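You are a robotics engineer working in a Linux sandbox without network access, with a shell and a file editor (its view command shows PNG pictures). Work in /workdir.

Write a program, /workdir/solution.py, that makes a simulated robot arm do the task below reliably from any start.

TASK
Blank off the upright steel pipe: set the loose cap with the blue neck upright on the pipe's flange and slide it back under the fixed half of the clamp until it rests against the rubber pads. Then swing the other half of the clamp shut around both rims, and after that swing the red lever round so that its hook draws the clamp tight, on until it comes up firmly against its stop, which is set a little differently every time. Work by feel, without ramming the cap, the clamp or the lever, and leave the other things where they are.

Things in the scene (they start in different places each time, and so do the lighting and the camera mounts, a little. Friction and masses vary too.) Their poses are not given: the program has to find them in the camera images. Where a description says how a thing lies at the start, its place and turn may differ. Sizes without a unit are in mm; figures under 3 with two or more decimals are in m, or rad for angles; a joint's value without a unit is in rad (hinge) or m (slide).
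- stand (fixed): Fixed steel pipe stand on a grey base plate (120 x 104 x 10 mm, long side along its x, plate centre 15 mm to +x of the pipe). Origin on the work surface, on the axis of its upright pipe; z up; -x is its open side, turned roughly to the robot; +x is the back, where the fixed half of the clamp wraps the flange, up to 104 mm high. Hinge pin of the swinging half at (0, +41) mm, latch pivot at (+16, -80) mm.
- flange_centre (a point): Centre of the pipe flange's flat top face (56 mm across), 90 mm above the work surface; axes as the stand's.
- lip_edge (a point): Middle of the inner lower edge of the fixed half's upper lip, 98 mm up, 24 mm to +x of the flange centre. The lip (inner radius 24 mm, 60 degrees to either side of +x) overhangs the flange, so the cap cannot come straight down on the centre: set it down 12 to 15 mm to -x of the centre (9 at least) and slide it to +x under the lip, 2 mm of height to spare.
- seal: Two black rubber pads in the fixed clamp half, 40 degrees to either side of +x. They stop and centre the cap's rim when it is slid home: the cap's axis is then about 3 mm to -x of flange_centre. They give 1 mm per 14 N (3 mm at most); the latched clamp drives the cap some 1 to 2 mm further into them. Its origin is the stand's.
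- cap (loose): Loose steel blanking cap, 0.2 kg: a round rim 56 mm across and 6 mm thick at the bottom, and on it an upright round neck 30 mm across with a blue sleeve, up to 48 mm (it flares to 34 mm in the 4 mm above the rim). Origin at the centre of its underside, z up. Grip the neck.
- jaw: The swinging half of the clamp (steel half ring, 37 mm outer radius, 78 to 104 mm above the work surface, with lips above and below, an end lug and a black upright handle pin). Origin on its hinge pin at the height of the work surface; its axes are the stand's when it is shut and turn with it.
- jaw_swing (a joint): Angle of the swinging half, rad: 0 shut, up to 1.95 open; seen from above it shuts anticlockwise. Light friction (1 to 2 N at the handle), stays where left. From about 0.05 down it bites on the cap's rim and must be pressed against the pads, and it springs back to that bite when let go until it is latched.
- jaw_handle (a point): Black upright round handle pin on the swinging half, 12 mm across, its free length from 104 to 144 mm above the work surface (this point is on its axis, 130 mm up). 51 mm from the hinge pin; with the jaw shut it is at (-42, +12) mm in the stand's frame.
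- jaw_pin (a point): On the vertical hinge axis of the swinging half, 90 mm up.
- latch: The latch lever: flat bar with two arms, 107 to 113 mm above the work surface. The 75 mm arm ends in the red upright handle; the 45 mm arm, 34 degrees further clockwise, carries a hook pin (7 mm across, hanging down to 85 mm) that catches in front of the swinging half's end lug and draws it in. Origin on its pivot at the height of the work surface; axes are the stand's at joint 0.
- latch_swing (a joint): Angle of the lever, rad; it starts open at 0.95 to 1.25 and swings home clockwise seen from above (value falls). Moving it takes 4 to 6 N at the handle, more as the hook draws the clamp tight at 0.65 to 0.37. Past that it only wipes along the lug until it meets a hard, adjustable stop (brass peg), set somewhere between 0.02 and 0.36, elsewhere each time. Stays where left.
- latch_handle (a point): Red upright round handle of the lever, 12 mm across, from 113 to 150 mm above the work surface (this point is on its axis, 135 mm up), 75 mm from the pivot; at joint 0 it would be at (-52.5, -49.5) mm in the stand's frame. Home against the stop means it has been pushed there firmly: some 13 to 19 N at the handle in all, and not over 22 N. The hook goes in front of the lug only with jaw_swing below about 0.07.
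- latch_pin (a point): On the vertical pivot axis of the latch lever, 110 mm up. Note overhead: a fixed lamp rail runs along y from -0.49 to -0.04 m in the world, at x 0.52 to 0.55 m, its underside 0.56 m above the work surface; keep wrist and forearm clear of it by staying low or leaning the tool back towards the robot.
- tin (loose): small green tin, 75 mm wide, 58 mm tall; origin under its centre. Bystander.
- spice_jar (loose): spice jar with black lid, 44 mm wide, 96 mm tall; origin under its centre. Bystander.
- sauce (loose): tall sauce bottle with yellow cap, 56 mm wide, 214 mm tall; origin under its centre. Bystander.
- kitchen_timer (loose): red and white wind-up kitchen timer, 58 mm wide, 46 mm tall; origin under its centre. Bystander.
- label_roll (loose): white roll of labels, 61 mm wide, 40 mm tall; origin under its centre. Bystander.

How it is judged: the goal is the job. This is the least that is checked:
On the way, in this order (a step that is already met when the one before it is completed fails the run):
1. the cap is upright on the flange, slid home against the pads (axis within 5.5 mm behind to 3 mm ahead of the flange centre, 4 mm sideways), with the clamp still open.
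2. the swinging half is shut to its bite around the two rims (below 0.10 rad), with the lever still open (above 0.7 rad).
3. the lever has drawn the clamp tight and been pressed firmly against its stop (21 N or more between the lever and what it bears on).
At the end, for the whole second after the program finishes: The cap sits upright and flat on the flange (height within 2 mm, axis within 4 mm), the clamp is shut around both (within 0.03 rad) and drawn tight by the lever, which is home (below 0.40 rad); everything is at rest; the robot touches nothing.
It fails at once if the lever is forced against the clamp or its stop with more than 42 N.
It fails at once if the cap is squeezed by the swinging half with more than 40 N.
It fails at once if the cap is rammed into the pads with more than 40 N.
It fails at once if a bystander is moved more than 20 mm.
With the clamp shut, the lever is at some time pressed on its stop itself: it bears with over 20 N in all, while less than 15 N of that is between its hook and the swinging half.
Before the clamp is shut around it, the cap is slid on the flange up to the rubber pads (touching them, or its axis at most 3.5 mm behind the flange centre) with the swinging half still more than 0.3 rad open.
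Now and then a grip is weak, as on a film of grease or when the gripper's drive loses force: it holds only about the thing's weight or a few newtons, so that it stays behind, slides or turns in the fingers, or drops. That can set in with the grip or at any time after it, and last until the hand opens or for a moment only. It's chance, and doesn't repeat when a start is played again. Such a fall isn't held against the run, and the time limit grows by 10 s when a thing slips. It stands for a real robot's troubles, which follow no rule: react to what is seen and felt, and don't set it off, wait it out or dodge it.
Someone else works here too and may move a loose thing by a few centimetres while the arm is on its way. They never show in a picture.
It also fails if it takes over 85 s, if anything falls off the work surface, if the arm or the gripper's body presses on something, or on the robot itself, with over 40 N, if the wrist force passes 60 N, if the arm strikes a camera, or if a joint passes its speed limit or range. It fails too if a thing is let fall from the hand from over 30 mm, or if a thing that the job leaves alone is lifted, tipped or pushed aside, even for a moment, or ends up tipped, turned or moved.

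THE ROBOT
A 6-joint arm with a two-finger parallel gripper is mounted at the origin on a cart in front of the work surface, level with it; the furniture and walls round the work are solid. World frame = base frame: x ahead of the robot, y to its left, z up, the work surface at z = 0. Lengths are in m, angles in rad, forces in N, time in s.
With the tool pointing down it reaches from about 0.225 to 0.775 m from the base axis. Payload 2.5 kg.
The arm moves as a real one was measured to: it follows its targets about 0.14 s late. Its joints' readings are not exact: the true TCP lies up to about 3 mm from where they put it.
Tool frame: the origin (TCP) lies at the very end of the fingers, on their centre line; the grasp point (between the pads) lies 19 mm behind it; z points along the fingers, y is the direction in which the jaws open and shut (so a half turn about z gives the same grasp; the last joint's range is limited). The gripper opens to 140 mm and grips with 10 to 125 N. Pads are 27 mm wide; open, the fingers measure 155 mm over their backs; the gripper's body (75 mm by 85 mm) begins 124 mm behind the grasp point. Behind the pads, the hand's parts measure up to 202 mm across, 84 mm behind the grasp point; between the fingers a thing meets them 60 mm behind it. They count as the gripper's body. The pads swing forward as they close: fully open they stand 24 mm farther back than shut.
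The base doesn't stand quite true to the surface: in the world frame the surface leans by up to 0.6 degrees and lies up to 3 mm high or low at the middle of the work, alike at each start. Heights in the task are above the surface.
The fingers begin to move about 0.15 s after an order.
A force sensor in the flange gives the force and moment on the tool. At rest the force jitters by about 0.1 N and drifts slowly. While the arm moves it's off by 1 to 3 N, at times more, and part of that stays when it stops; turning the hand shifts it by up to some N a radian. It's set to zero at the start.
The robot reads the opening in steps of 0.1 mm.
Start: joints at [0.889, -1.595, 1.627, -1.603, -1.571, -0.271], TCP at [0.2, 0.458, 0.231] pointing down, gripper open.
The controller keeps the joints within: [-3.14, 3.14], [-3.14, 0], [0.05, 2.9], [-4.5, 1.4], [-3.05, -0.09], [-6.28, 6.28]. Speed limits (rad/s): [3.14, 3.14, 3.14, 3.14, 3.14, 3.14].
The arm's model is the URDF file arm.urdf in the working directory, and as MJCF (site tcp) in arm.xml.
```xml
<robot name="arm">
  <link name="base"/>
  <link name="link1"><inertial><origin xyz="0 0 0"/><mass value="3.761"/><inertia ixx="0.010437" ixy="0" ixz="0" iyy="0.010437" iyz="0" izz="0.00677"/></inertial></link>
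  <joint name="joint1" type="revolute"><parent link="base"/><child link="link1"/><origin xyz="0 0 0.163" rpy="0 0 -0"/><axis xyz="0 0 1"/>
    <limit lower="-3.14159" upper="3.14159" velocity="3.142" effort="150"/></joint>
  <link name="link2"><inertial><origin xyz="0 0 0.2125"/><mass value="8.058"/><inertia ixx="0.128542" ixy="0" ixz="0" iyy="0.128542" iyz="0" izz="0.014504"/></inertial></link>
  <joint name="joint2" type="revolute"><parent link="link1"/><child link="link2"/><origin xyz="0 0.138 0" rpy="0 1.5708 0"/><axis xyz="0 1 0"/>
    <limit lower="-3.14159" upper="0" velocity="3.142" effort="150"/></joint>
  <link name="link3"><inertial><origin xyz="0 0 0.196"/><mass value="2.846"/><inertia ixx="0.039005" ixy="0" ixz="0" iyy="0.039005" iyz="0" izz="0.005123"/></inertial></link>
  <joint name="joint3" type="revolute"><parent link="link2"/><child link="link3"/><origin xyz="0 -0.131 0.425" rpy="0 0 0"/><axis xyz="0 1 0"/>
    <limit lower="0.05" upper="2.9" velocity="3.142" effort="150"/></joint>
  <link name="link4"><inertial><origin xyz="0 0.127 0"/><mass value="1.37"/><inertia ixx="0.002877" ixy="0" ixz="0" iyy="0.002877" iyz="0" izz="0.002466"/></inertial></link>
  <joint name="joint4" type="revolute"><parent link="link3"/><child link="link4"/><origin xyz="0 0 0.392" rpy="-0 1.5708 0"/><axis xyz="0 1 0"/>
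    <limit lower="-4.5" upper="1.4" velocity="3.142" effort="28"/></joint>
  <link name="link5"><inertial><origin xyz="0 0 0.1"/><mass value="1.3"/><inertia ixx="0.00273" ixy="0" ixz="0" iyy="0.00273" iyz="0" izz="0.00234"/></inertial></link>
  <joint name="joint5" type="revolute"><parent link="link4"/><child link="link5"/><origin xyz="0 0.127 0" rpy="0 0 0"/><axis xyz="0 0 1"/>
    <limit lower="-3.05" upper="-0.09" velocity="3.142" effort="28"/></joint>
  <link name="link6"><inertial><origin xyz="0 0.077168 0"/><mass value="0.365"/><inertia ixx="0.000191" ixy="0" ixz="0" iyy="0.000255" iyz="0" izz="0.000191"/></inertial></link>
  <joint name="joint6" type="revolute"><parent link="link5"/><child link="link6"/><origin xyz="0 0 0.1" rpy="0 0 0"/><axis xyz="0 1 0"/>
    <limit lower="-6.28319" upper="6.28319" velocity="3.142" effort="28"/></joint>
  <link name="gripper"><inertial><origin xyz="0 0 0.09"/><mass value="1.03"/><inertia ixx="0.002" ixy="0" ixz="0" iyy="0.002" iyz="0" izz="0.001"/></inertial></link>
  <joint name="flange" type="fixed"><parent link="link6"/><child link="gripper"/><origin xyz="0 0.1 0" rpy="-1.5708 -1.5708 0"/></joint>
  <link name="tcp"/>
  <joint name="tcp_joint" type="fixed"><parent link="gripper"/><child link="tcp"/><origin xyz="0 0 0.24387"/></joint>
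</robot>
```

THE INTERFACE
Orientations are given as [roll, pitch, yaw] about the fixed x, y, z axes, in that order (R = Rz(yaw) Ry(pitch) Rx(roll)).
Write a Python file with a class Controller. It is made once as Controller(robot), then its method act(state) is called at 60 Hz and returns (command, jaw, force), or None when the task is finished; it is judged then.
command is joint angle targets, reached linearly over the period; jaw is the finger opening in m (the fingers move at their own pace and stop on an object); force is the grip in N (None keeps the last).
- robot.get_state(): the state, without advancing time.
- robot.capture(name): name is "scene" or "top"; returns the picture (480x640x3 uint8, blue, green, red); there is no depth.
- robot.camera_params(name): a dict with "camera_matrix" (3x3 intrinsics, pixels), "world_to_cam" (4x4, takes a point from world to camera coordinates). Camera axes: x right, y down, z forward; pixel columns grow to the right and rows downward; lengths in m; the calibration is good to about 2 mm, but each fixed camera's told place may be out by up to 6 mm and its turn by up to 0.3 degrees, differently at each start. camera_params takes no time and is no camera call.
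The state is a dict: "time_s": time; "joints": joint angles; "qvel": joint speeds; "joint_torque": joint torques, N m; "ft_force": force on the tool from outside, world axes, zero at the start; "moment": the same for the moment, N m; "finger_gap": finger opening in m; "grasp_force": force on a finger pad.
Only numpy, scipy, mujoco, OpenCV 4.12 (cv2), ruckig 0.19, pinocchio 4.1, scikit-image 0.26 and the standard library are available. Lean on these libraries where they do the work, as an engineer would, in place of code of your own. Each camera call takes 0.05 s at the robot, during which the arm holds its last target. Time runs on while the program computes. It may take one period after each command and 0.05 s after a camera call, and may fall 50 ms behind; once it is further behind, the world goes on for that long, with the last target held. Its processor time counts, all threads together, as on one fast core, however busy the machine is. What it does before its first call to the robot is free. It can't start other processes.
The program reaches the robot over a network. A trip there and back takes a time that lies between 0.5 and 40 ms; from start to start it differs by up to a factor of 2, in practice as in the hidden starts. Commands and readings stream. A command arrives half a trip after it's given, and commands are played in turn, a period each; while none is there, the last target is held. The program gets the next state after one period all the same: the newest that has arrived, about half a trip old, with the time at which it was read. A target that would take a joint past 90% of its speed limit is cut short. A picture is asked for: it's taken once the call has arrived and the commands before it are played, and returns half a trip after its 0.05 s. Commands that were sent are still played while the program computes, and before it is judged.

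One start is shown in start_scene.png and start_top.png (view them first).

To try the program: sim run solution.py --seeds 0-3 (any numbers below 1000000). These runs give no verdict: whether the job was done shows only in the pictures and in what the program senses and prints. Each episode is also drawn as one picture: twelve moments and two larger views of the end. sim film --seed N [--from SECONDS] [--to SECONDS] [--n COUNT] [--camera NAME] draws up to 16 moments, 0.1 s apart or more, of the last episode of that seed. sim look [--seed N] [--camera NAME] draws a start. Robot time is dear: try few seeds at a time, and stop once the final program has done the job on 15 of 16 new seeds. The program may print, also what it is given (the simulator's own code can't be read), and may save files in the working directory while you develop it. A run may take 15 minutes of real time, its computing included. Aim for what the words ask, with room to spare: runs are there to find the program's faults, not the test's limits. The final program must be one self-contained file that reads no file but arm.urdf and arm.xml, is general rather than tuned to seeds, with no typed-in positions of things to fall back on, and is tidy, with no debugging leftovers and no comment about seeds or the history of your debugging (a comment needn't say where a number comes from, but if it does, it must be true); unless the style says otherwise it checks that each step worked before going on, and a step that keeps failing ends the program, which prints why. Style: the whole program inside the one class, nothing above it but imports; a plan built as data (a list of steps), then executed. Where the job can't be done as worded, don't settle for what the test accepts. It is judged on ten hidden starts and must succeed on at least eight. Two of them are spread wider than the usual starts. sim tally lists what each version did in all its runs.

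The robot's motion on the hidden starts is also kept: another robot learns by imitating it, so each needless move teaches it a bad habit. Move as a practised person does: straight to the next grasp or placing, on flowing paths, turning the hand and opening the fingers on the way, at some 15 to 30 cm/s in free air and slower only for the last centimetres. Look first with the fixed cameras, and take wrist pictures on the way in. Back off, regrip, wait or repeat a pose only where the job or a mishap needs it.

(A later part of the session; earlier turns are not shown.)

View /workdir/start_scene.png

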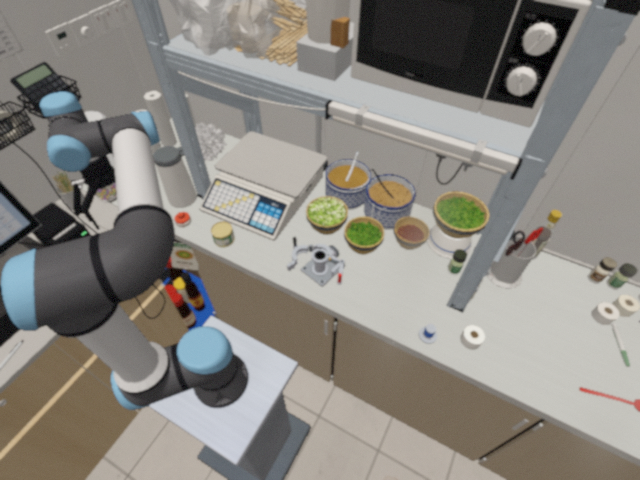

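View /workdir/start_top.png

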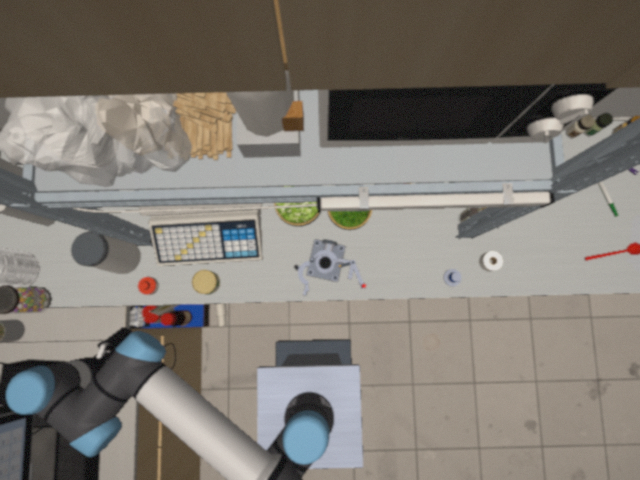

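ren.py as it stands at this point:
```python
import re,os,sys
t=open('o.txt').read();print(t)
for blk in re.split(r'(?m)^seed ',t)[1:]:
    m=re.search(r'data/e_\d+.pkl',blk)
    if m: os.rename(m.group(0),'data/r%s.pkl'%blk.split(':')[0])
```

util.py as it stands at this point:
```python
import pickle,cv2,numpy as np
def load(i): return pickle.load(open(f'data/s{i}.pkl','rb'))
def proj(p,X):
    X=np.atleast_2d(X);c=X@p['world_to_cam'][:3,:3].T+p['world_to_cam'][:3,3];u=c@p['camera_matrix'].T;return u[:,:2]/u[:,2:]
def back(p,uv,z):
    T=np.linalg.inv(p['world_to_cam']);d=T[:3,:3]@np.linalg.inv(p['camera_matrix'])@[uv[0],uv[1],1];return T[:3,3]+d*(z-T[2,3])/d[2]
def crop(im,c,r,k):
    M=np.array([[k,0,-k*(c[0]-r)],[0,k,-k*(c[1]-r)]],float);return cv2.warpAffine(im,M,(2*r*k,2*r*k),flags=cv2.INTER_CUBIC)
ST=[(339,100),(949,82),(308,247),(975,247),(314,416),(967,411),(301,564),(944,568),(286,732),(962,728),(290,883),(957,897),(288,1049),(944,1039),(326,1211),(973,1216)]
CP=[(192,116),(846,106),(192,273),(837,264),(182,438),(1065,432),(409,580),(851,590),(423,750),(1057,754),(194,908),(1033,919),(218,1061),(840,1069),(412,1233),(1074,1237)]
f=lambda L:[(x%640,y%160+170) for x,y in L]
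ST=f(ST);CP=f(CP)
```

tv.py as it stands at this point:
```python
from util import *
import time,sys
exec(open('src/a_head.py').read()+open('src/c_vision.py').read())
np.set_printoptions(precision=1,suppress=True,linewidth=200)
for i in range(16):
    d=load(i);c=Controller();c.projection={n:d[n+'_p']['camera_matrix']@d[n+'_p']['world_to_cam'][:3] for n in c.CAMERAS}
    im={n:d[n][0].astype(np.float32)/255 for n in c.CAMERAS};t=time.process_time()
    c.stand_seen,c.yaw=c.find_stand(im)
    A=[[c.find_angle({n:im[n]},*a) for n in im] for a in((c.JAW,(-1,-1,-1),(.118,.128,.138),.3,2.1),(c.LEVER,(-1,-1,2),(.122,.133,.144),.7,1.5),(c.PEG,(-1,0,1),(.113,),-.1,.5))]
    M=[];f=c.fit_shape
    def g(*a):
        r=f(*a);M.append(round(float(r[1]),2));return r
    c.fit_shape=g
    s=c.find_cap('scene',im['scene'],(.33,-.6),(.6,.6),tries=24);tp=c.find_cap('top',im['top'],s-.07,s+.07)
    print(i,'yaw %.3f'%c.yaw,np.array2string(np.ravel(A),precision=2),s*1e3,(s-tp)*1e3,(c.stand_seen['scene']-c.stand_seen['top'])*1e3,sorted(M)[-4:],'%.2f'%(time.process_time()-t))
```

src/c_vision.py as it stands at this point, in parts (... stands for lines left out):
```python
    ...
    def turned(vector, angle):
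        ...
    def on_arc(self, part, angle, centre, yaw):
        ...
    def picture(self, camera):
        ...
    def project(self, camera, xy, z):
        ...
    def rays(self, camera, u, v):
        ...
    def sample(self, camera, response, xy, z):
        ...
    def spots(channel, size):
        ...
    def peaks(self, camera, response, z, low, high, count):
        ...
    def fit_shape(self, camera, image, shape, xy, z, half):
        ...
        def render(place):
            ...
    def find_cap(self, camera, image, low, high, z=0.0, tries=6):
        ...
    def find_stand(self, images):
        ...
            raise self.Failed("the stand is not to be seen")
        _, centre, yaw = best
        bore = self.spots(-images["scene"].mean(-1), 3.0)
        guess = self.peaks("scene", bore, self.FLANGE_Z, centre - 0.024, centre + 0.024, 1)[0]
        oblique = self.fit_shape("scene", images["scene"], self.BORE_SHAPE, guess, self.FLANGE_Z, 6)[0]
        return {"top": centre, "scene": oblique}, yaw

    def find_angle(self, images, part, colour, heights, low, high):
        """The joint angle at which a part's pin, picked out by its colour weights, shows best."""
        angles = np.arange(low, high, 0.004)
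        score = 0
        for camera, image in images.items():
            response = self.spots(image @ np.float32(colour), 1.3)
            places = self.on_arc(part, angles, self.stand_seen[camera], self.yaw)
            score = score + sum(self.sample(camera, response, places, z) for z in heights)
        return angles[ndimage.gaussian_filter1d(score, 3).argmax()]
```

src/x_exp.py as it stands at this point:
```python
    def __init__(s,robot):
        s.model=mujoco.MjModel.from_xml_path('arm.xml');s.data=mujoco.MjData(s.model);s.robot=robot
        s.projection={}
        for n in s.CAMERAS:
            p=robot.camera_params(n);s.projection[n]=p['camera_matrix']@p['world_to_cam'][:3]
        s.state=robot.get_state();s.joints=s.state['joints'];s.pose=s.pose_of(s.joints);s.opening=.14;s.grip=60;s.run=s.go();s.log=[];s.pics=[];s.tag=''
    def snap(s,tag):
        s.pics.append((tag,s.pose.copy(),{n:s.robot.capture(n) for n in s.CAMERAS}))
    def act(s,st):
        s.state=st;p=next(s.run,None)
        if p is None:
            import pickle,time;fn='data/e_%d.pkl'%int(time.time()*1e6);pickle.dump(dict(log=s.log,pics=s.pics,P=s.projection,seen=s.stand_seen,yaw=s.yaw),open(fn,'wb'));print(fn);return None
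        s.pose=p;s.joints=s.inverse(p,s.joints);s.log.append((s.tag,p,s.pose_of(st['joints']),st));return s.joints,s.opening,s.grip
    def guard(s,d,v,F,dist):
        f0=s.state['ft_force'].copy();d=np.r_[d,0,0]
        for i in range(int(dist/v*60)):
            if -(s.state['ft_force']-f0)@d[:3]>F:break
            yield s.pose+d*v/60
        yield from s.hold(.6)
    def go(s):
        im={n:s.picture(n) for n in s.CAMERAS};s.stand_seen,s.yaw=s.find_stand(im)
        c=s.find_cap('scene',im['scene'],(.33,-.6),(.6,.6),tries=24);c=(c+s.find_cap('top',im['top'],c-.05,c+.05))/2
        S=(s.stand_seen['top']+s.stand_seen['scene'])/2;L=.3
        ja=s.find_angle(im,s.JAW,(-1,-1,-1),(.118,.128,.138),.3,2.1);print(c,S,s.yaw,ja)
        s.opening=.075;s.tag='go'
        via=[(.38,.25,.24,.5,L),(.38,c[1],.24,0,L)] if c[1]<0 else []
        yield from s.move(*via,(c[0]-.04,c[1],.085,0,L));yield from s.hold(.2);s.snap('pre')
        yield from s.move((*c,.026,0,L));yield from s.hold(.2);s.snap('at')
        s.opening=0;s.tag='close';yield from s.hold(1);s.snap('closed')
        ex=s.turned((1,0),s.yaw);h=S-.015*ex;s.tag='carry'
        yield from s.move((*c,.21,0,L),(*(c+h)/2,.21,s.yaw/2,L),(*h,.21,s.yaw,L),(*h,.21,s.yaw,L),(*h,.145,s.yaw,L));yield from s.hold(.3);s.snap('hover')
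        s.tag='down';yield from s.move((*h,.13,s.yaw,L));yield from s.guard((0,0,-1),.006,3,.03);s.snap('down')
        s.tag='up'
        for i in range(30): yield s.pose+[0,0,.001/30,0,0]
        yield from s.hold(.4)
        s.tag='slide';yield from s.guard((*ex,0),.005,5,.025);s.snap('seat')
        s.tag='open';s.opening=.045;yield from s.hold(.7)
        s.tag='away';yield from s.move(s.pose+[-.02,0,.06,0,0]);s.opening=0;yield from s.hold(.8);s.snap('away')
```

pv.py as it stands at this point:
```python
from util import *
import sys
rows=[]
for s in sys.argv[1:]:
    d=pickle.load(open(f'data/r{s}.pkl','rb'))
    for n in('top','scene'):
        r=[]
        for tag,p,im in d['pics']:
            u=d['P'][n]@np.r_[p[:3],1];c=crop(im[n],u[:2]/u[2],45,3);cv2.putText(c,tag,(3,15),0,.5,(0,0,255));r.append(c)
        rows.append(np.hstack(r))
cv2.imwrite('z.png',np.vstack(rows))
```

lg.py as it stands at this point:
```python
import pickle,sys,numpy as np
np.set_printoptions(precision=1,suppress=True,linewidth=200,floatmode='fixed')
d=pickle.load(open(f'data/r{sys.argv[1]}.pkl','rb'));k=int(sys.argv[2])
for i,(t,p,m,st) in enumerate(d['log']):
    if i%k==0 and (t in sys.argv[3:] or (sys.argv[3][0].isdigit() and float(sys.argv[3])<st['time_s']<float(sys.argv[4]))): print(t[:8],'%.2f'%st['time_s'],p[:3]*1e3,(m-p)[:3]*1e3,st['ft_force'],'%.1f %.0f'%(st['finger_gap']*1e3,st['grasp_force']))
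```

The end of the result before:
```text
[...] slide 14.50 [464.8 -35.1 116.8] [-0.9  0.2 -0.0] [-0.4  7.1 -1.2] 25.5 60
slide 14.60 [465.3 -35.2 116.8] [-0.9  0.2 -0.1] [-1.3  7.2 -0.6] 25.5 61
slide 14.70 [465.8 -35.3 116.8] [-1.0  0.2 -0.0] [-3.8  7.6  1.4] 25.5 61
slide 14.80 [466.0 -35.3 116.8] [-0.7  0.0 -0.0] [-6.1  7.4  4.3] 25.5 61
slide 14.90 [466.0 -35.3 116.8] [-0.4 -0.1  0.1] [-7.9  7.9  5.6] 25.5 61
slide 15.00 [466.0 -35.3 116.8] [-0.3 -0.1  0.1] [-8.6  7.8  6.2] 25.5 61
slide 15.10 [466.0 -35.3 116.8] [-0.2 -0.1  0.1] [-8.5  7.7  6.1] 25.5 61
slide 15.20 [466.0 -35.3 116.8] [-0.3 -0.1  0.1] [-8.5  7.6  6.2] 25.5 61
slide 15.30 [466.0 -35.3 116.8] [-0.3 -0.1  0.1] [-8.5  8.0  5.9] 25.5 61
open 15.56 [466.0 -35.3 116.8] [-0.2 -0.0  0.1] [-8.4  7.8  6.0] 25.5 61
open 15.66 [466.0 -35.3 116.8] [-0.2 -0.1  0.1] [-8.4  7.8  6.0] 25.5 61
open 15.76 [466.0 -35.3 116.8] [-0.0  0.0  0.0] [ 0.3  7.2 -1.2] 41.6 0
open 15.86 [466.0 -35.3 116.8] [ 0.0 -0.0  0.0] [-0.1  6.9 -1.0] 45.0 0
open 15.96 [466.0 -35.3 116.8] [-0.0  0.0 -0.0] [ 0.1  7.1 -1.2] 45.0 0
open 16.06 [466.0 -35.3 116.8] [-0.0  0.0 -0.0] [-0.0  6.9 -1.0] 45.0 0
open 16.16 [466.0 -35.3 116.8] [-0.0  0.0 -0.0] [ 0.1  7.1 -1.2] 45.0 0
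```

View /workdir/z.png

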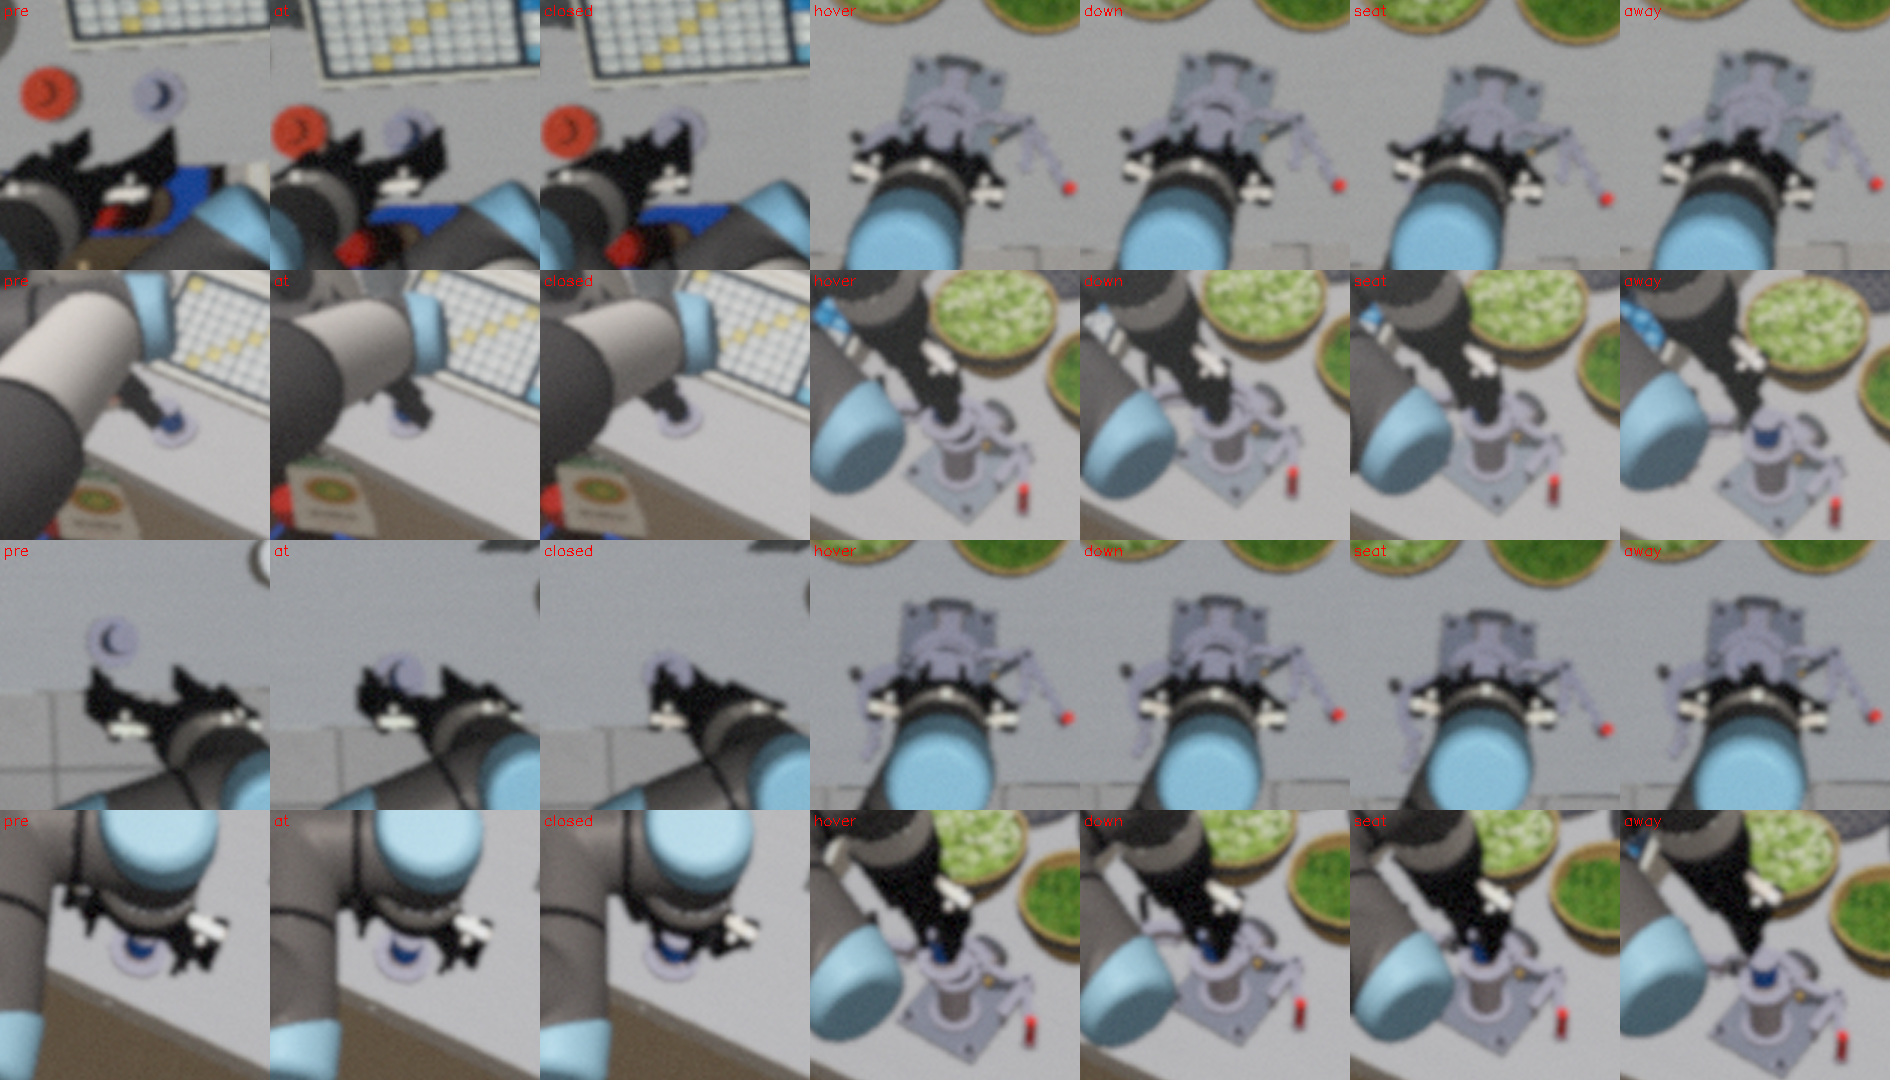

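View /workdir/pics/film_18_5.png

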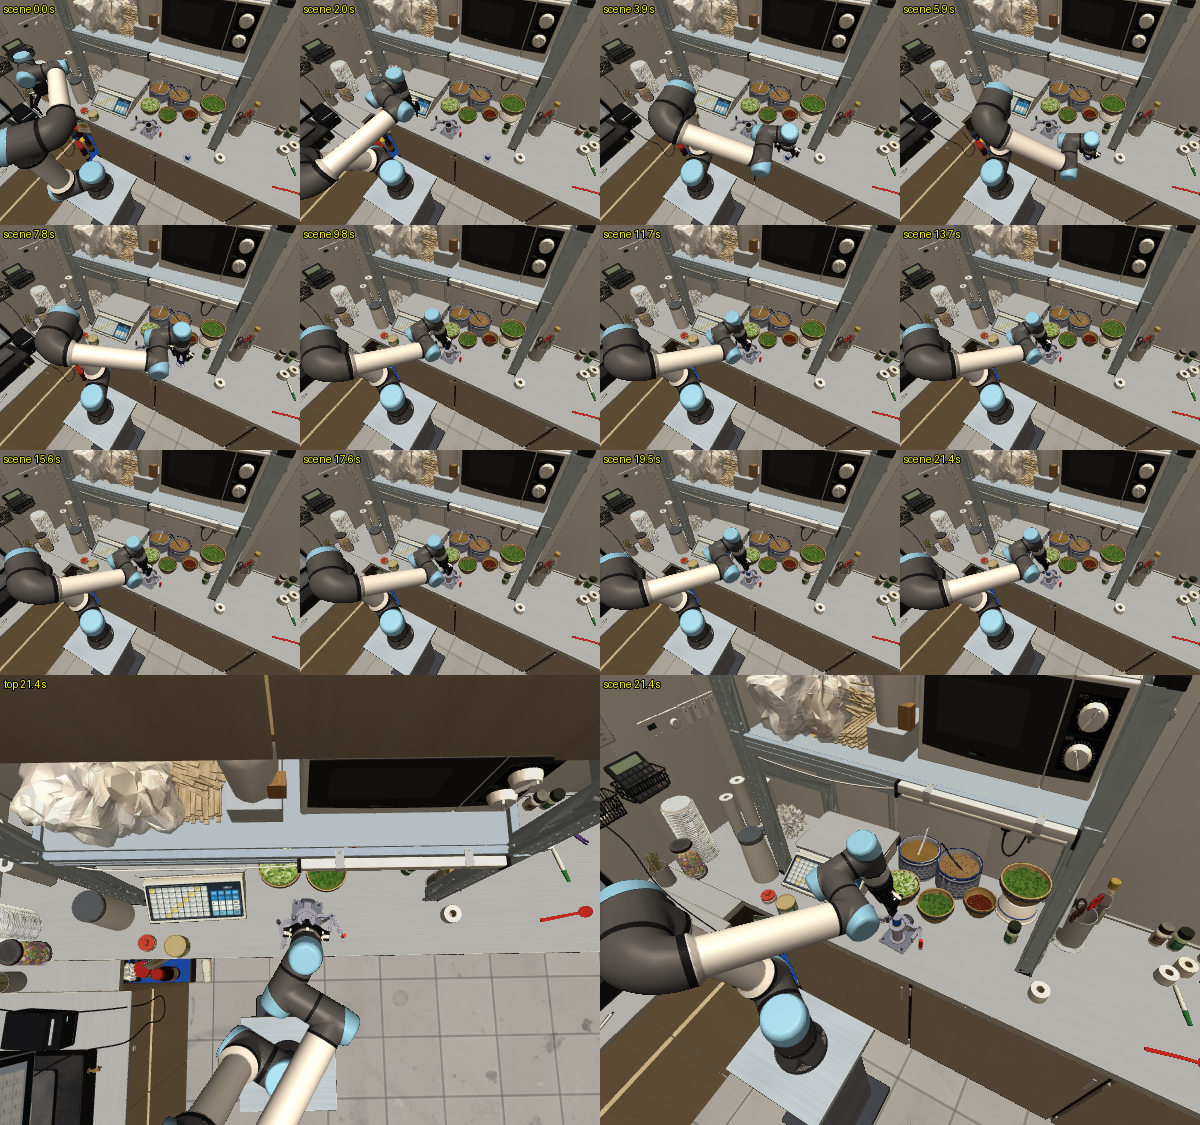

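```bash
cd /workdir; cat >> src/a_head.py <<'E'
    # How the hand works.
    LEAN = 0.3            # keeps the wrist off the lamp rail and out of the top camera's way
    GRIP = 45.0
    GRIP_Z = 0.025        # TCP above the cap's underside, so that the fingers clear the lip
    PUSH_Z = 0.126        # TCP height when pushing a handle
    OVER_Z = 0.170        # a height that clears both handles
    TOUCH = 0.0135        # from the TCP to the axis of a handle that the shut fingers touch
    SEAT_FORCE = 9.0
    BITE_FORCE = 6.0
    STOP_FORCE = 16.5
    ATTEMPTS = 4

E
cat > src/b_plan.py <<'E'
    def __init__(self, robot):
        cv2.setNumThreads(1)
        self.model = mujoco.MjModel.from_xml_path("arm.xml")
        self.data = mujoco.MjData(self.model)
        self.robot = robot
        self.projection = {}
        for camera in self.CAMERAS:
            params = robot.camera_params(camera)
            self.projection[camera] = np.array(params["camera_matrix"]) @ np.array(params["world_to_cam"])[:3]
        self.state = robot.get_state()
        self.joints = np.array(self.state["joints"])
        self.pose = self.pose_of(self.joints)
        self.velocity = np.zeros(5)
        self.opening = self.state["finger_gap"]
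        self.forces = deque(maxlen=30)

        # Each entry: the step, and the step to go back to if it fails.
        self.plan = [
            (self.locate_stand, self.locate_stand),
            (self.locate_cap, self.locate_cap),
            (self.grasp_cap, self.locate_cap),
            (self.carry_cap, self.locate_cap),
            (self.seat_cap, self.locate_cap),
            (self.leave_cap, self.locate_cap),
            (self.shut_jaw, self.shut_jaw),
            (self.leave_jaw, self.shut_jaw),
            (self.latch_lever, self.latch_lever),
            (self.leave_lever, self.latch_lever),
        ]
        self.poses = self.execute()

    def act(self, state):
        self.state = state
        self.forces.append(np.array(state["ft_force"]))
        pose = next(self.poses, None)
        if pose is None:
            return None
        self.pose, self.velocity = pose, (pose - self.pose) / self.DT
        self.joints = self.inverse(pose, self.joints)
        return self.joints, self.opening, self.GRIP

    def execute(self):
        steps = [step for step, _ in self.plan]
        failures = [0] * len(steps)
        index = 0
        while index < len(steps):
            step, fallback = self.plan[index]
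            try:
                yield from step()
                index += 1
            except self.Failed as reason:
                failures[index] += 1
                print(f"{step.__name__} failed at {self.state['time_s']:.1f} s: {reason}")
                yield from self.brake()
                if failures[index] == self.ATTEMPTS:
                    print(f"giving up: {step.__name__} keeps failing")
                    return
                index = steps.index(fallback)
        print("done: the pipe is capped and the clamp is latched")

    # --------------------------------------------------------------------- steps

    def locate_stand(self):
        images = {camera: self.picture(camera) for camera in self.CAMERAS}
        self.stand_seen, self.yaw = self.find_stand(images)
        self.centre = np.mean(list(self.stand_seen.values()), axis=0)
        self.jaw_angle = self.find_angle(images, self.JAW)
        self.lever_angle = self.find_angle(images, self.LEVER)
        self.stop_angle = self.find_angle(images, self.PEG)
        yield self.pose

    def locate_cap(self):
        self.cap = self.look_for_cap("scene", (0.33, -0.65), (0.65, 0.65), 0.0, tries=24)
        if self.cap is None:
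            raise self.Failed("no upright cap is to be seen")
        yield self.pose

    def grasp_cap(self):
        """Comes in from the robot's side, with a last look in case the cap has been moved."""
        self.opening = 0.075
        near = np.r_[self.cap + (-0.035, 0, 0.075), 0, self.LEAN]
        yield from self.move(*self.way_over(near, 0.03), near)
        yield from self.hold(0.1)
        seen = self.look_for_cap("top", self.cap[:2] - 0.08, self.cap[:2] + 0.08, self.cap[2], tries=8)
        if seen is None:
            raise self.Failed("the cap is no longer where it was")
        self.cap = seen
        grasp = np.r_[self.cap + (0, 0, self.GRIP_Z), near[3:]]
        yield from self.move(grasp + (-0.018, 0, 0.045, 0, 0), grasp, speed=0.18)
        yield from self.grip()

    def carry_cap(self):
        above = self.at_stand((-0.0145, 0), self.FLANGE_Z + self.GRIP_Z + 0.018)
        height = self.OVER_Z + self.GRIP_Z + 0.015
        start = self.pose
        way = [np.r_[start[:2], 0.1, start[3:]], np.r_[start[:2], height, start[3:]],
               np.r_[(start[:2] + 3 * above[:2]) / 4, height, above[3:]], np.r_[above[:2], height, above[3:]]]
        for pose in self.move(*way, above, end_speed=0.022):
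            self.check_grip()
            yield pose

    def seat_cap(self):
        """Lowers the cap onto the flange and slides it home, letting the pads centre it."""
        level = self.FLANGE_Z + self.GRIP_Z
        while self.forces[-1][2] - (zero := np.median(list(self.forces)[-20:-4], axis=0))[2] < 3.0:
            self.check_grip()
            if self.pose[2] < level - 0.012:
                raise self.Failed("the cap did not meet the flange")
            speed = np.interp(self.pose[2] - level, (0.002, 0.007), (0.007, 0.022))
            yield self.pose - (0, 0, speed * self.DT, 0, 0)
        yield np.r_[self.pose[:2], self.tcp()[2], self.pose[3:]]

        settled = 0
        for _ in range(round(7 / self.DT)):
            self.check_grip()
            force = self.force(3) - zero
            along, across = self.turned(force, -self.yaw)
            place = self.turned(self.tcp()[:2] - self.centre, -self.yaw)
            settled = settled + 1 if -along > 0.75 * self.SEAT_FORCE and abs(across) < 1.2 else 0
            if settled > 8:
                self.centre = self.centre + self.turned((0, place[1]), self.yaw)
                return
            if place[0] > self.SEAT_X + 0.008:
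                break
            slide = 0.008 * np.clip(1 + along / self.SEAT_FORCE, -0.3, 1), 0.0007 * across
            yield self.pose + np.r_[self.turned(slide, self.yaw), 0.0003 * (force[2] - 2.5), 0, 0] * self.DT
        raise self.Failed("the cap did not come to rest against the pads")

    def leave_cap(self):
        """Lets go, hops behind the swinging half's handle and checks that the cap has stayed."""
        self.opening = 0.044
        yield from self.hold(0.2)
        yield from self.hop(self.behind(self.JAW, self.jaw_angle, 0.014))
        seat = self.at_stand((self.SEAT_X, 0), 0)[:2]
        image = self.picture("scene")
        place, match, _ = self.fit_shape("scene", image, self.CAP_SHAPE, self.stand_seen["scene"], self.FLANGE_Z, 8)
        print("cap", self.turned(place - self.stand_seen["scene"], -self.yaw) * 1e3, match, _)

    def shut_jaw(self):
        start = self.jaw_angle + 0.27
        way = [self.behind(self.JAW, angle) for angle in np.linspace(start, 0.15, 9)[1:]]
        yield from self.move(*way, speed=0.15, end_speed=0.007)
        angle = yield from self.press(self.JAW, 0.15, None, self.BITE_FORCE, lambda angle: 0.007)
        print("bite", angle)

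    def leave_jaw(self):
        yield from self.hop(self.behind(self.LEVER, self.lever_angle, 0.010), self.turned((0, 0.006), self.pose[3]))
        yield from self.hold(0.2)
        images = {camera: self.picture(camera) for camera in self.CAMERAS}
        print("jaw", [self.find_angle({c: images[c]}, self.JAW) for c in images])

    def latch_lever(self):
        yield from self.hold(0.15)
        zero = self.force(8)
        profile = (self.stop_angle + 0.04, self.stop_angle + 0.14, 0.72, 0.9), (0.005, 0.025, 0.025, 0.07)
        angle = yield from self.press(self.LEVER, self.lever_angle + 0.010 / 0.075, zero, self.STOP_FORCE, lambda angle: np.interp(angle, *profile))
        print("stop", angle, self.stop_angle)

    def leave_lever(self):
        back = self.pose + np.r_[self.turned((0, -0.015), self.pose[3]), 0, 0, 0]
        yield from self.move(back, back + (-0.02, 0, 0.06, 0, 0))
        yield from self.hold(0.4)
        images = {camera: self.picture(camera) for camera in self.CAMERAS}
        print("end", [self.find_angle({c: images[c]}, p) for p in (self.JAW, self.LEVER) for c in images])

    # ------------------------------------------------------------ parts of steps

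    def grip(self):
        self.opening = 0.0
        for _ in range(round(1.0 / self.DT)):
            yield self.pose
            if self.state["grasp_force"] > 0.8 * self.GRIP:
                break
        self.check_grip()

    def check_grip(self):
        if not 0.018 < self.state["finger_gap"] < 0.036:
            raise self.Failed("the cap's neck is not between the fingers")

    def way_over(self, goal, room):
        """Corners for a move that would otherwise pass through the clamp."""
        if (self.pose[1] - self.centre[1]) * (goal[1] - self.centre[1]) > 0:
            return []
        corners = [self.pose + share * (goal - self.pose) for share in (0.4, 0.95)]
        for corner in corners:
            corner[0], corner[2] = goal[0], self.OVER_Z + room
        return corners

    def hop(self, goal, back=(0, 0)):
        """Backs off, rises over the cap and the handles, shuts the fingers and comes down at the goal."""
        start = self.pose + np.r_[back, 0.01, 0, 0]
        over = [np.r_[pose[:2], self.OVER_Z, pose[3:]] for pose in (start, (start + goal) / 2, goal)]
        for pose in self.move(start, *over, goal + (0, 0, 0.03, 0, 0), goal, speed=0.24):
            if pose[2] > 0.145:
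                self.opening = 0.0
            yield pose

    def press(self, part, angle, zero, force, speed_at):
        """Pushes a handle along its arc until it resists steadily with the force; returns the angle."""
        radius = np.linalg.norm(part["arm"])
        settled = 0
        for tick in range(round(10 / self.DT)):
            if zero is None and tick == 18:
                zero = self.force(5)
            outward = self.turned(part["arm"], self.yaw + part["opens"] * angle) / radius
            felt = 0 if zero is None else (self.force(3) - zero)[:2] @ self.turned(outward, part["opens"] * np.pi / 2)
            self.dbg = (angle, felt)
            settled = settled + 1 if felt > force - 1 else 0
            if settled > 12:
                return angle
            if angle < -0.2:
                break
            angle -= speed_at(angle) * np.clip((force - felt) / 7, -1, 1) * self.DT / radius
            yield self.behind(part, angle)
        raise self.Failed("the handle met no firm resistance")

    def force(self, samples):
        return np.mean(list(self.forces)[-samples:], axis=0)

    def tcp(self):
        return self.forward(self.state["joints"])[0]

    def at_stand(self, xy, z):
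        """The pose at a point of the stand's frame, facing along its x."""
        return np.r_[self.centre + self.turned(xy, self.yaw), z, self.yaw, self.LEAN]

    def behind(self, part, angle, gap=0.0):
        """The pose in which the back of the shut fingers is a gap behind a handle, along its arc."""
        angle = angle + gap / np.linalg.norm(part["arm"])
        yaw = self.yaw + np.interp(angle, *part["hand_yaw"])
        offset = self.turned((0, -part["opens"] * self.TOUCH), yaw)
        return np.r_[self.on_arc(part, angle, self.centre, self.yaw) + offset, self.PUSH_Z, yaw, self.LEAN]

    def look_for_cap(self, camera, low, high, z, tries):
        """The cap's place, with the camera's offset at the stand taken out, or None."""
        place = self.find_cap(camera, self.picture(camera), low, high, z, tries)
        if place is None:
            return None
        return np.r_[place + self.centre - self.stand_seen[camera], z]

E
cat >> src/d_motion.py <<'E'

    def brake(self):
        velocity = self.velocity
        for share in np.linspace(1, 0, int(np.linalg.norm(velocity[:3]) / 1.5 / self.DT) + 2)[1:]:
            yield self.pose + share * velocity * self.DT
E
python3 - <<'E'
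s=open('src/a_head.py').read()
s='from collections import deque\n\n'+s
a=s.index('    JAW =');b=s.index('    SEAT_X')
s=s[:a]+'''    JAW = dict(pivot=(0.0, 0.041), arm=(-0.042, -0.029), opens=-1, travel=(-0.15, 2.1),
               colour=(-1, -1, -1), heights=(0.118, 0.128, 0.138), hand_yaw=((0.4, 2.2), (0.15, -1.1)))
    LEVER = dict(pivot=(0.016, -0.080), arm=(-0.0685, 0.0305), opens=1, travel=(-0.1, 1.5),
                 colour=(-1, -1, 2), heights=(0.122, 0.133, 0.144), hand_yaw=((0, 1.5), (0.15, 0.15)))
    PEG = dict(pivot=(0.016, -0.080), arm=(-0.0140, 0.0375), opens=1, travel=(-0.05, 0.45),
               colour=(-1, 0, 1), heights=(0.113,))
'''+s[b:]
open('src/a_head.py','w').write(s)
s=open('src/c_vision.py').read()
s=s.replace('part, colour, heights, low, high):','part):').replace('np.arange(low, high, 0.004)','np.arange(*part["travel"], 0.004)').replace('np.float32(colour)','np.float32(part["colour"])').replace('in heights)','in part["heights"])')
open('src/c_vision.py','w').write(s)
E
cat src/[abcd]_*.py > solution.py
cat > devtail.py <<'E'

Base=Controller
np.set_printoptions(precision=3,suppress=True,legacy='1.25')
class Controller(Base):
    def __init__(s,robot):
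        s.log=[];s.pics=[];s.tag='';s.dbg=None;super().__init__(robot)
    def picture(s,c):
        im=s.robot.capture(c);s.pics.append((s.tag,s.pose.copy(),c,im));return im.astype(np.float32)/255
    def look_for_cap(s,*a,**k):
        r=super().look_for_cap(*a,**k);print('  look %.1f'%s.state['time_s'],a[0],r);return r
    def act(s,st):
        s.dbg=None;r=super().act(st)
        if r is None:
            import pickle,time;fn='data/e_%d.pkl'%int(time.time()*1e6);pickle.dump(dict(log=s.log,pics=s.pics,P=s.projection,seen=s.stand_seen,yaw=s.yaw,centre=s.centre),open(fn,'wb'))
            print('yaw %.2f'%s.yaw,s.centre,'shift',1e3*(s.centre-np.mean(list(s.stand_seen.values()),0)),fn);return None
        g=s.poses.gi_yieldfrom;s.tag=g.__name__
        while g is not None:
            if g.__name__=='press' and 'felt' in g.gi_frame.f_locals: L=g.gi_frame.f_locals;s.dbg=(L['angle'],L['felt'])
            g=g.gi_yieldfrom
        s.log.append((s.tag,s.pose,s.pose_of(st['joints']),dict(st,dbg=s.dbg)));return r
E
cat > go.sh <<'E'
cat solution.py devtail.py $2 > dev.py; sim run dev.py --seeds $1 > o.txt; python3 ren.py | sed 's/(forces smoothed.*limit)//' | grep -v printed:
E
cat > pv.py <<'E'
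from util import *
import sys
rows=[]
for s in sys.argv[1:]:
    d=pickle.load(open(f'data/r{s}.pkl','rb'));r=[]
    for tag,p,n,im in d['pics'][3:]:
        if tag[:5] in('leave','latch','shut_'):p=np.r_[d['centre']+[-.01,-.02],.1]
        u=d['P'][n]@np.r_[p[:3],1];c=crop(im,u[:2]/u[2],50,3);cv2.putText(c,s+tag,(3,15),0,.5,(0,0,255));r.append(c)
    r+=[c*0]*(-len(r)%6);rows+=[np.hstack(r[i:i+6]) for i in range(0,len(r),6)]
cv2.imwrite('z.png',np.vstack(rows))
E
sed -i "s/st\['grasp_force'\]))/st['grasp_force']),'%.3f %.1f'%st['dbg'] if st.get('dbg') else '')/" lg.py
sh go.sh 4-5; python3 pv.py 4 5; python3 lg.py 4 6 shut_jaw latch_lever leave_lever
```

View /workdir/z.png

```text
seed 4: ran (22.4 s, 0.07 s of it while the program computed)
  peaks : {'wrist_N': 17.2, 'joint_speed': 0.59}
      look 0.2 scene [0.416 0.38  0.   ]
      look 2.0 top [0.42 0.38 0.  ]
    cap [-3.265  0.702] 0.7463908055883431 [[0.418 0.394 0.403]
     [0.145 0.068 0.047]
     [0.447 0.387 0.403]]
    bite -0.068683147258254
    jaw [0.030000000000000165, 0.0020000000000001406]
    stop 0.31210837285589216 0.31400000000000033
    end [-0.001999999999999863, -0.017999999999999877, 0.3320000000000004, 0.40000000000000047]
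    done: the pipe is capped and the clamp is latched
    yaw -0.22 [ 0.467 -0.036] shift [-0.003 -0.012] data/e_1799215380004442.pkl
seed 5: ran (6.22 s, 0.31 s of it while the program computed)
  peaks : {'wrist_N': 1.11, 'joint_speed': 0.32}
      look 0.1 scene [ 0.404 -0.388  0.   ]
      look 4.2 top None
    grasp_cap failed at 4.2 s: the cap is no longer where it was
      look 4.3 scene None
    locate_cap failed at 4.3 s: no upright cap is to be seen
      look 4.5 scene None
    locate_cap failed at 4.5 s: no upright cap is to be seen
      look 4.6 scene None
    locate_cap failed at 4.6 s: no upright cap is to be seen
      look 4.8 scene None
    locate_cap failed at 4.8 s: no upright cap is to be seen
    giving up: locate_cap keeps failing
    yaw -0.11 [ 0.468 -0.068] shift [0. 0.] data/e_1799215363244474.pkl
seed 4 drawn, picture: /workdir/pics/film_20_4.png
seed 5 drawn, picture: /workdir/pics/film_20_5.png
2 run

shut_jaw 10.97 [478.2  61.6 126.0] [-0.1 -0.0  1.3] [ 4.9  9.2 -1.0] 0.0 0 
shut_jaw 11.07 [476.7  61.4 126.0] [1.4 0.2 0.3] [ 4.6  9.2 -0.7] 0.0 0 
shut_jaw 11.17 [472.0  60.7 126.0] [ 5.6  0.8 -0.0] [ 4.8  8.9 -0.7] 0.0 0 
shut_jaw 11.27 [465.4  59.3 126.0] [ 9.6  1.9 -0.0] [ 5.1  9.3 -0.8] 0.0 0 
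shut_jaw 11.37 [458.9  57.1 126.0] [11.0  3.1 -0.0] [ 2.7  9.9 -1.4] 0.0 0 
shut_jaw 11.47 [452.8  54.2 126.0] [11.1  4.4  0.1] [ 5.9  9.4 -3.1] -0.0 1 
shut_jaw 11.57 [447.0  50.6 126.0] [10.6  5.7  0.1] [ 4.3  9.2 -3.0] -0.0 1 
shut_jaw 11.67 [441.9  46.3 126.0] [9.7 6.9 0.1] [ 5.4  9.7 -2.5] -0.0 1 
shut_jaw 11.77 [437.3  41.4 126.0] [8.7 8.0 0.1] [ 4.2  9.1 -2.8] -0.0 1 
shut_jaw 11.87 [433.4  36.0 126.0] [7.6 9.0 0.1] [ 2.4  8.3 -1.3] -0.0 1 
shut_jaw 11.97 [430.2  30.0 126.0] [ 6.3 10.0  0.1] [2.1 9.4 0.2] -0.0 1 
shut_jaw 12.07 [427.9  23.2 126.0] [ 4.9 11.4 -0.0] [-0.1 10.3 -0.9] -0.0 1 
shut_jaw 12.17 [426.8  14.3 126.0] [ 2.8 14.2 -0.2] [-1.4 10.0  0.2] -0.0 1 
shut_jaw 12.27 [427.3   7.4 126.0] [ 0.3 13.5 -0.3] [-1.4 10.1 -1.9] -0.0 1 
shut_jaw 12.37 [427.5   5.8 126.0] [-0.4  7.1 -0.2] [-0.7  6.8 -0.6] -0.0 1 
shut_jaw 12.47 [427.6   5.2 126.0] [-0.4  2.9 -0.1] [-1.3  7.4 -1.5] -0.0 1 0.138 0.0
shut_jaw 12.57 [427.8   4.6 126.0] [-0.4  1.6 -0.1] [-1.3  7.8 -1.6] -0.0 1 0.126 0.0
shut_jaw 12.67 [428.0   4.0 126.0] [-0.4  1.2 -0.1] [-1.0  8.2 -1.2] -0.0 1 0.115 0.0
shut_jaw 12.77 [428.1   3.5 126.0] [-0.4  1.2 -0.1] [-1.1  7.9 -1.2] -0.0 1 0.103 -0.1
shut_jaw 12.87 [428.3   2.9 126.0] [-0.4  1.2 -0.1] [-1.1  7.8 -1.3] -0.0 1 0.091 -0.3
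shut_jaw 12.97 [428.5   2.3 126.0] [-0.4  1.2 -0.1] [-1.3  7.8 -1.0] -0.0 1 0.078 -0.3
shut_jaw 13.07 [428.7   1.7 126.0] [-0.4  1.2 -0.1] [-1.3  7.8 -1.3] -0.0 1 0.066 -0.1
shut_jaw 13.17 [428.9   1.1 126.0] [-0.4  1.2 -0.1] [-1.3  7.9 -1.3] -0.0 1 0.054 -0.2
shut_jaw 13.27 [429.1   0.5 126.0] [-0.4  1.2 -0.1] [-1.3  8.1 -0.7] -0.0 1 0.043 0.1
shut_jaw 13.37 [429.3   0.0 126.0] [-0.5  1.1 -0.2] [-1.3  8.4 -1.0] -0.0 1 0.031 0.4
shut_jaw 13.47 [429.5  -0.5 126.0] [-0.5  1.1 -0.1] [-1.0  8.0 -1.1] -0.0 1 0.020 0.1
shut_jaw 13.57 [429.7  -1.1 126.0] [-0.5  1.1 -0.1] [-1.0  8.1 -1.4] -0.0 1 0.008 -0.1
shut_jaw 13.67 [429.9  -1.6 126.0] [-0.5  1.1 -0.1] [-1.3  8.4 -0.9] -0.0 1 -0.003 0.3
shut_jaw 13.77 [430.1  -2.2 126.0] [-0.5  1.1 -0.1] [-1.7  8.4 -1.3] -0.0 1 -0.014 0.1
shut_jaw 13.87 [430.4  -2.7 126.0] [-0.5  1.1 -0.1] [-1.1  8.2 -1.6] -0.0 1 -0.026 0.2
shut_jaw 13.97 [430.6  -3.2 126.0] [-0.5  1.1 -0.1] [-1.1  8.4 -1.2] -0.0 1 -0.037 0.3
shut_jaw 14.07 [430.8  -3.7 126.0] [-0.5  1.1 -0.1] [-1.0  8.4 -1.1] -0.0 1 -0.048 0.2
shut_jaw 14.17 [431.0  -4.2 126.0] [-0.5  1.1 -0.1] [-2.1  9.7 -0.3] -0.0 1 -0.057 1.8
shut_jaw 14.27 [431.2  -4.5 126.0] [-0.5  1.1 -0.2] [-3.2 11.3  0.1] -0.0 2 -0.064 3.5
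shut_jaw 14.37 [431.3  -4.6 126.0] [-0.4  1.0 -0.3] [-3.9 12.0  0.8] -0.0 3 -0.067 4.8
shut_jaw 14.47 [431.3  -4.7 126.0] [-0.3  0.9 -0.2] [-4.5 12.7  1.1] -0.0 3 -0.069 5.5
shut_jaw 14.57 [431.3  -4.7 126.0] [-0.3  0.8 -0.3] [-4.7 13.2  1.1] -0.0 3 -0.069 6.2
latch_le 16.42 [ 403.4 -173.5  126.0] [-0.0  0.0  0.0] [-1.1  6.0 -1.1] -0.0 0 
latch_le 16.52 [ 403.4 -173.5  126.0] [-0.0 -0.0 -0.0] [-1.0  5.8 -1.2] -0.0 0 
latch_le 16.62 [ 399.7 -167.5  126.0] [ 3.7 -5.8  0.0] [-0.2  5.1 -1.5] -0.0 0 1.148 0.6
latch_le 16.72 [ 396.5 -161.3  126.0] [ 5.1 -9.5 -0.1] [ 0.2  5.3 -2.1] 0.0 0 1.055 1.4
latch_le 16.82 [ 394.0 -154.8  126.0] [  4.9 -11.1   0.0] [ 0.6  1.9 -2.0] -0.0 1 0.961 2.2
latch_le 16.92 [ 392.1 -148.1  126.0] [  3.8 -11.9   0.1] [ 0.3  0.8 -3.4] -0.0 2 0.869 4.5
latch_le 17.02 [ 391.0 -142.8  126.0] [  2.4 -10.9   0.0] [-1.6  0.4 -2.5] -0.0 3 0.797 5.3
latch_le 17.12 [ 390.5 -139.0  126.0] [ 1.1 -8.8 -0.0] [-6.8 -0.2 -1.3] -0.0 3 0.745 5.3
latch_le 17.22 [ 390.2 -136.2  126.0] [ 0.3 -6.8  0.0] [-5.9  0.0 -0.1] -0.0 3 0.709 5.3
latch_le 17.32 [ 390.1 -133.7  126.0] [-0.0 -5.6 -0.0] [-5.7  1.4 -0.2] -0.0 3 0.675 4.5
latch_le 17.42 [ 390.0 -131.2  126.0] [-0.2 -5.2 -0.0] [-4.9  0.6 -0.8] -0.0 3 0.642 5.1
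latch_le 17.52 [ 390.0 -128.7  126.0] [-0.4 -5.1 -0.1] [-4.9  1.8 -1.0] -0.0 2 0.609 4.6
latch_le 17.62 [ 390.2 -126.2  126.0] [-0.5 -5.0 -0.1] [-4.6  1.3 -0.8] -0.0 2 0.575 4.6
latch_le 17.72 [ 390.3 -123.8  126.0] [-0.7 -5.0 -0.1] [-4.0  2.0 -1.1] -0.0 2 0.542 4.3
latch_le 17.82 [ 390.6 -121.3  126.0] [-0.8 -5.0 -0.1] [-4.5  1.4 -0.9] -0.0 2 0.509 4.7
latch_le 17.92 [ 391.0 -118.8  126.0] [-0.9 -4.9 -0.1] [-4.5  2.1 -1.4] -0.0 2 0.475 4.1
latch_le 18.02 [ 391.4 -116.4  126.0] [-1.1 -4.8 -0.1] [-4.1  2.1 -1.3] -0.0 2 0.442 4.4
latch_le 18.12 [ 391.8 -114.4  126.0] [-1.1 -4.4 -0.1] [-2.8  2.0 -1.2] -0.0 2 0.415 4.8
latch_le 18.22 [ 392.2 -112.9  126.0] [-1.1 -3.7 -0.1] [-5.0  0.4 -1.6] -0.0 2 0.395 6.2
latch_le 18.32 [ 392.5 -111.7  126.0] [-1.1 -3.0 -0.1] [-5.7  0.2 -1.7] -0.0 3 0.379 6.7
latch_le 18.42 [ 392.7 -110.9  126.0] [-1.0 -2.5 -0.1] [-5.7 -0.0 -1.0] -0.0 3 0.367 6.9
latch_le 18.52 [ 392.9 -110.2  126.0] [-0.9 -2.0 -0.1] [-5.5  0.6 -1.3] -0.0 3 0.358 6.2
latch_le 18.62 [ 393.0 -109.7  126.0] [-0.8 -1.6 -0.1] [-5.2  1.0 -1.5] -0.0 2 0.351 5.9
latch_le 18.72 [ 393.2 -109.2  126.0] [-0.8 -1.6 -0.1] [-6.5 -0.6 -1.4] -0.0 3 0.344 7.6
latch_le 18.82 [ 393.3 -108.8  126.0] [-0.9 -1.7 -0.2] [-7.4 -1.5 -1.3] -0.0 4 0.338 9.0
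latch_le 18.92 [ 393.5 -108.3  126.0] [-1.0 -1.9 -0.1] [-8.2 -3.0 -1.2] -0.0 4 0.331 10.6
latch_le 19.02 [ 393.6 -107.9  126.0] [-1.0 -1.9 -0.1] [-8.9 -4.0 -1.0] -0.0 5 0.326 11.7
latch_le 19.12 [ 393.7 -107.7  126.0] [-1.0 -1.9 -0.1] [-9.9 -5.0 -1.3] -0.0 6 0.322 12.9
latch_le 19.22 [ 393.7 -107.4  126.0] [-1.0 -1.9 -0.1] [-10.1  -5.7  -0.9] -0.0 6 0.319 13.7
latch_le 19.32 [ 393.8 -107.3  126.0] [-1.1 -1.9 -0.1] [-10.3  -6.2  -1.0] -0.0 6 0.317 14.4
latch_le 19.42 [ 393.8 -107.2  126.0] [-1.0 -1.8 -0.1] [-11.1  -6.6  -1.1] -0.0 7 0.315 15.0
latch_le 19.52 [ 393.8 -107.1  126.0] [-1.1 -1.8 -0.1] [-11.0  -6.9  -0.9] -0.0 7 0.314 15.4
latch_le 19.62 [ 393.9 -107.0  126.0] [-1.1 -1.8 -0.1] [-11.2  -6.9  -0.8] -0.0 7 0.313 15.6
latch_le 19.72 [ 393.9 -107.0  126.0] [-1.0 -1.8 -0.1] [-11.5  -7.2  -0.7] -0.0 7 0.312 15.9
leave_le 19.82 [ 393.9 -107.1  126.0] [-1.0 -1.7 -0.1] [-11.6  -7.2  -0.8] -0.0 7 
leave_le 19.92 [ 393.5 -110.0  126.7] [-0.6  1.2 -0.8] [-11.6  -7.0  -0.5] -0.0 7 
leave_le 20.02 [ 390.6 -115.9  134.1] [ 2.2  6.6 -8.1] [-6.1 -0.4 -5.1] -0.0 3 
leave_le 20.12 [ 385.3 -119.8  149.2] [  6.9   7.7 -20.0] [ 0.1  6.9 -2.6] -0.0 0 
leave_le 20.22 [ 379.6 -121.4  166.1] [  9.2   4.8 -27.0] [ 1.6  7.0 -1.8] -0.0 0 
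leave_le 20.32 [ 375.2 -121.8  179.1] [  8.6   2.0 -25.3] [-0.1  4.8 -1.4] -0.0 0 
leave_le 20.42 [ 373.2 -121.9  185.1] [  5.7   0.4 -16.4] [ 0.5  5.7 -1.2] -0.0 0 
leave_le 20.52 [ 372.9 -121.9  186.0] [ 2.6 -0.1 -6.6] [-0.4  6.2 -0.5] -0.0 0 
leave_le 20.62 [ 372.9 -121.9  186.0] [ 0.8 -0.2 -1.8] [-0.1  5.9 -1.2] -0.0 0 
leave_le 20.72 [ 372.9 -121.9  186.0] [ 0.2 -0.1 -0.4] [-0.3  5.9 -1.6] -0.0 0 
leave_le 20.82 [ 372.9 -121.9  186.0] [ 0.1 -0.0 -0.1] [-0.4  6.0 -1.8] -0.0 0 
leave_le 20.92 [ 372.9 -121.9  186.0] [ 0.0  0.0 -0.0] [-0.5  6.0 -1.8] -0.0 0
```

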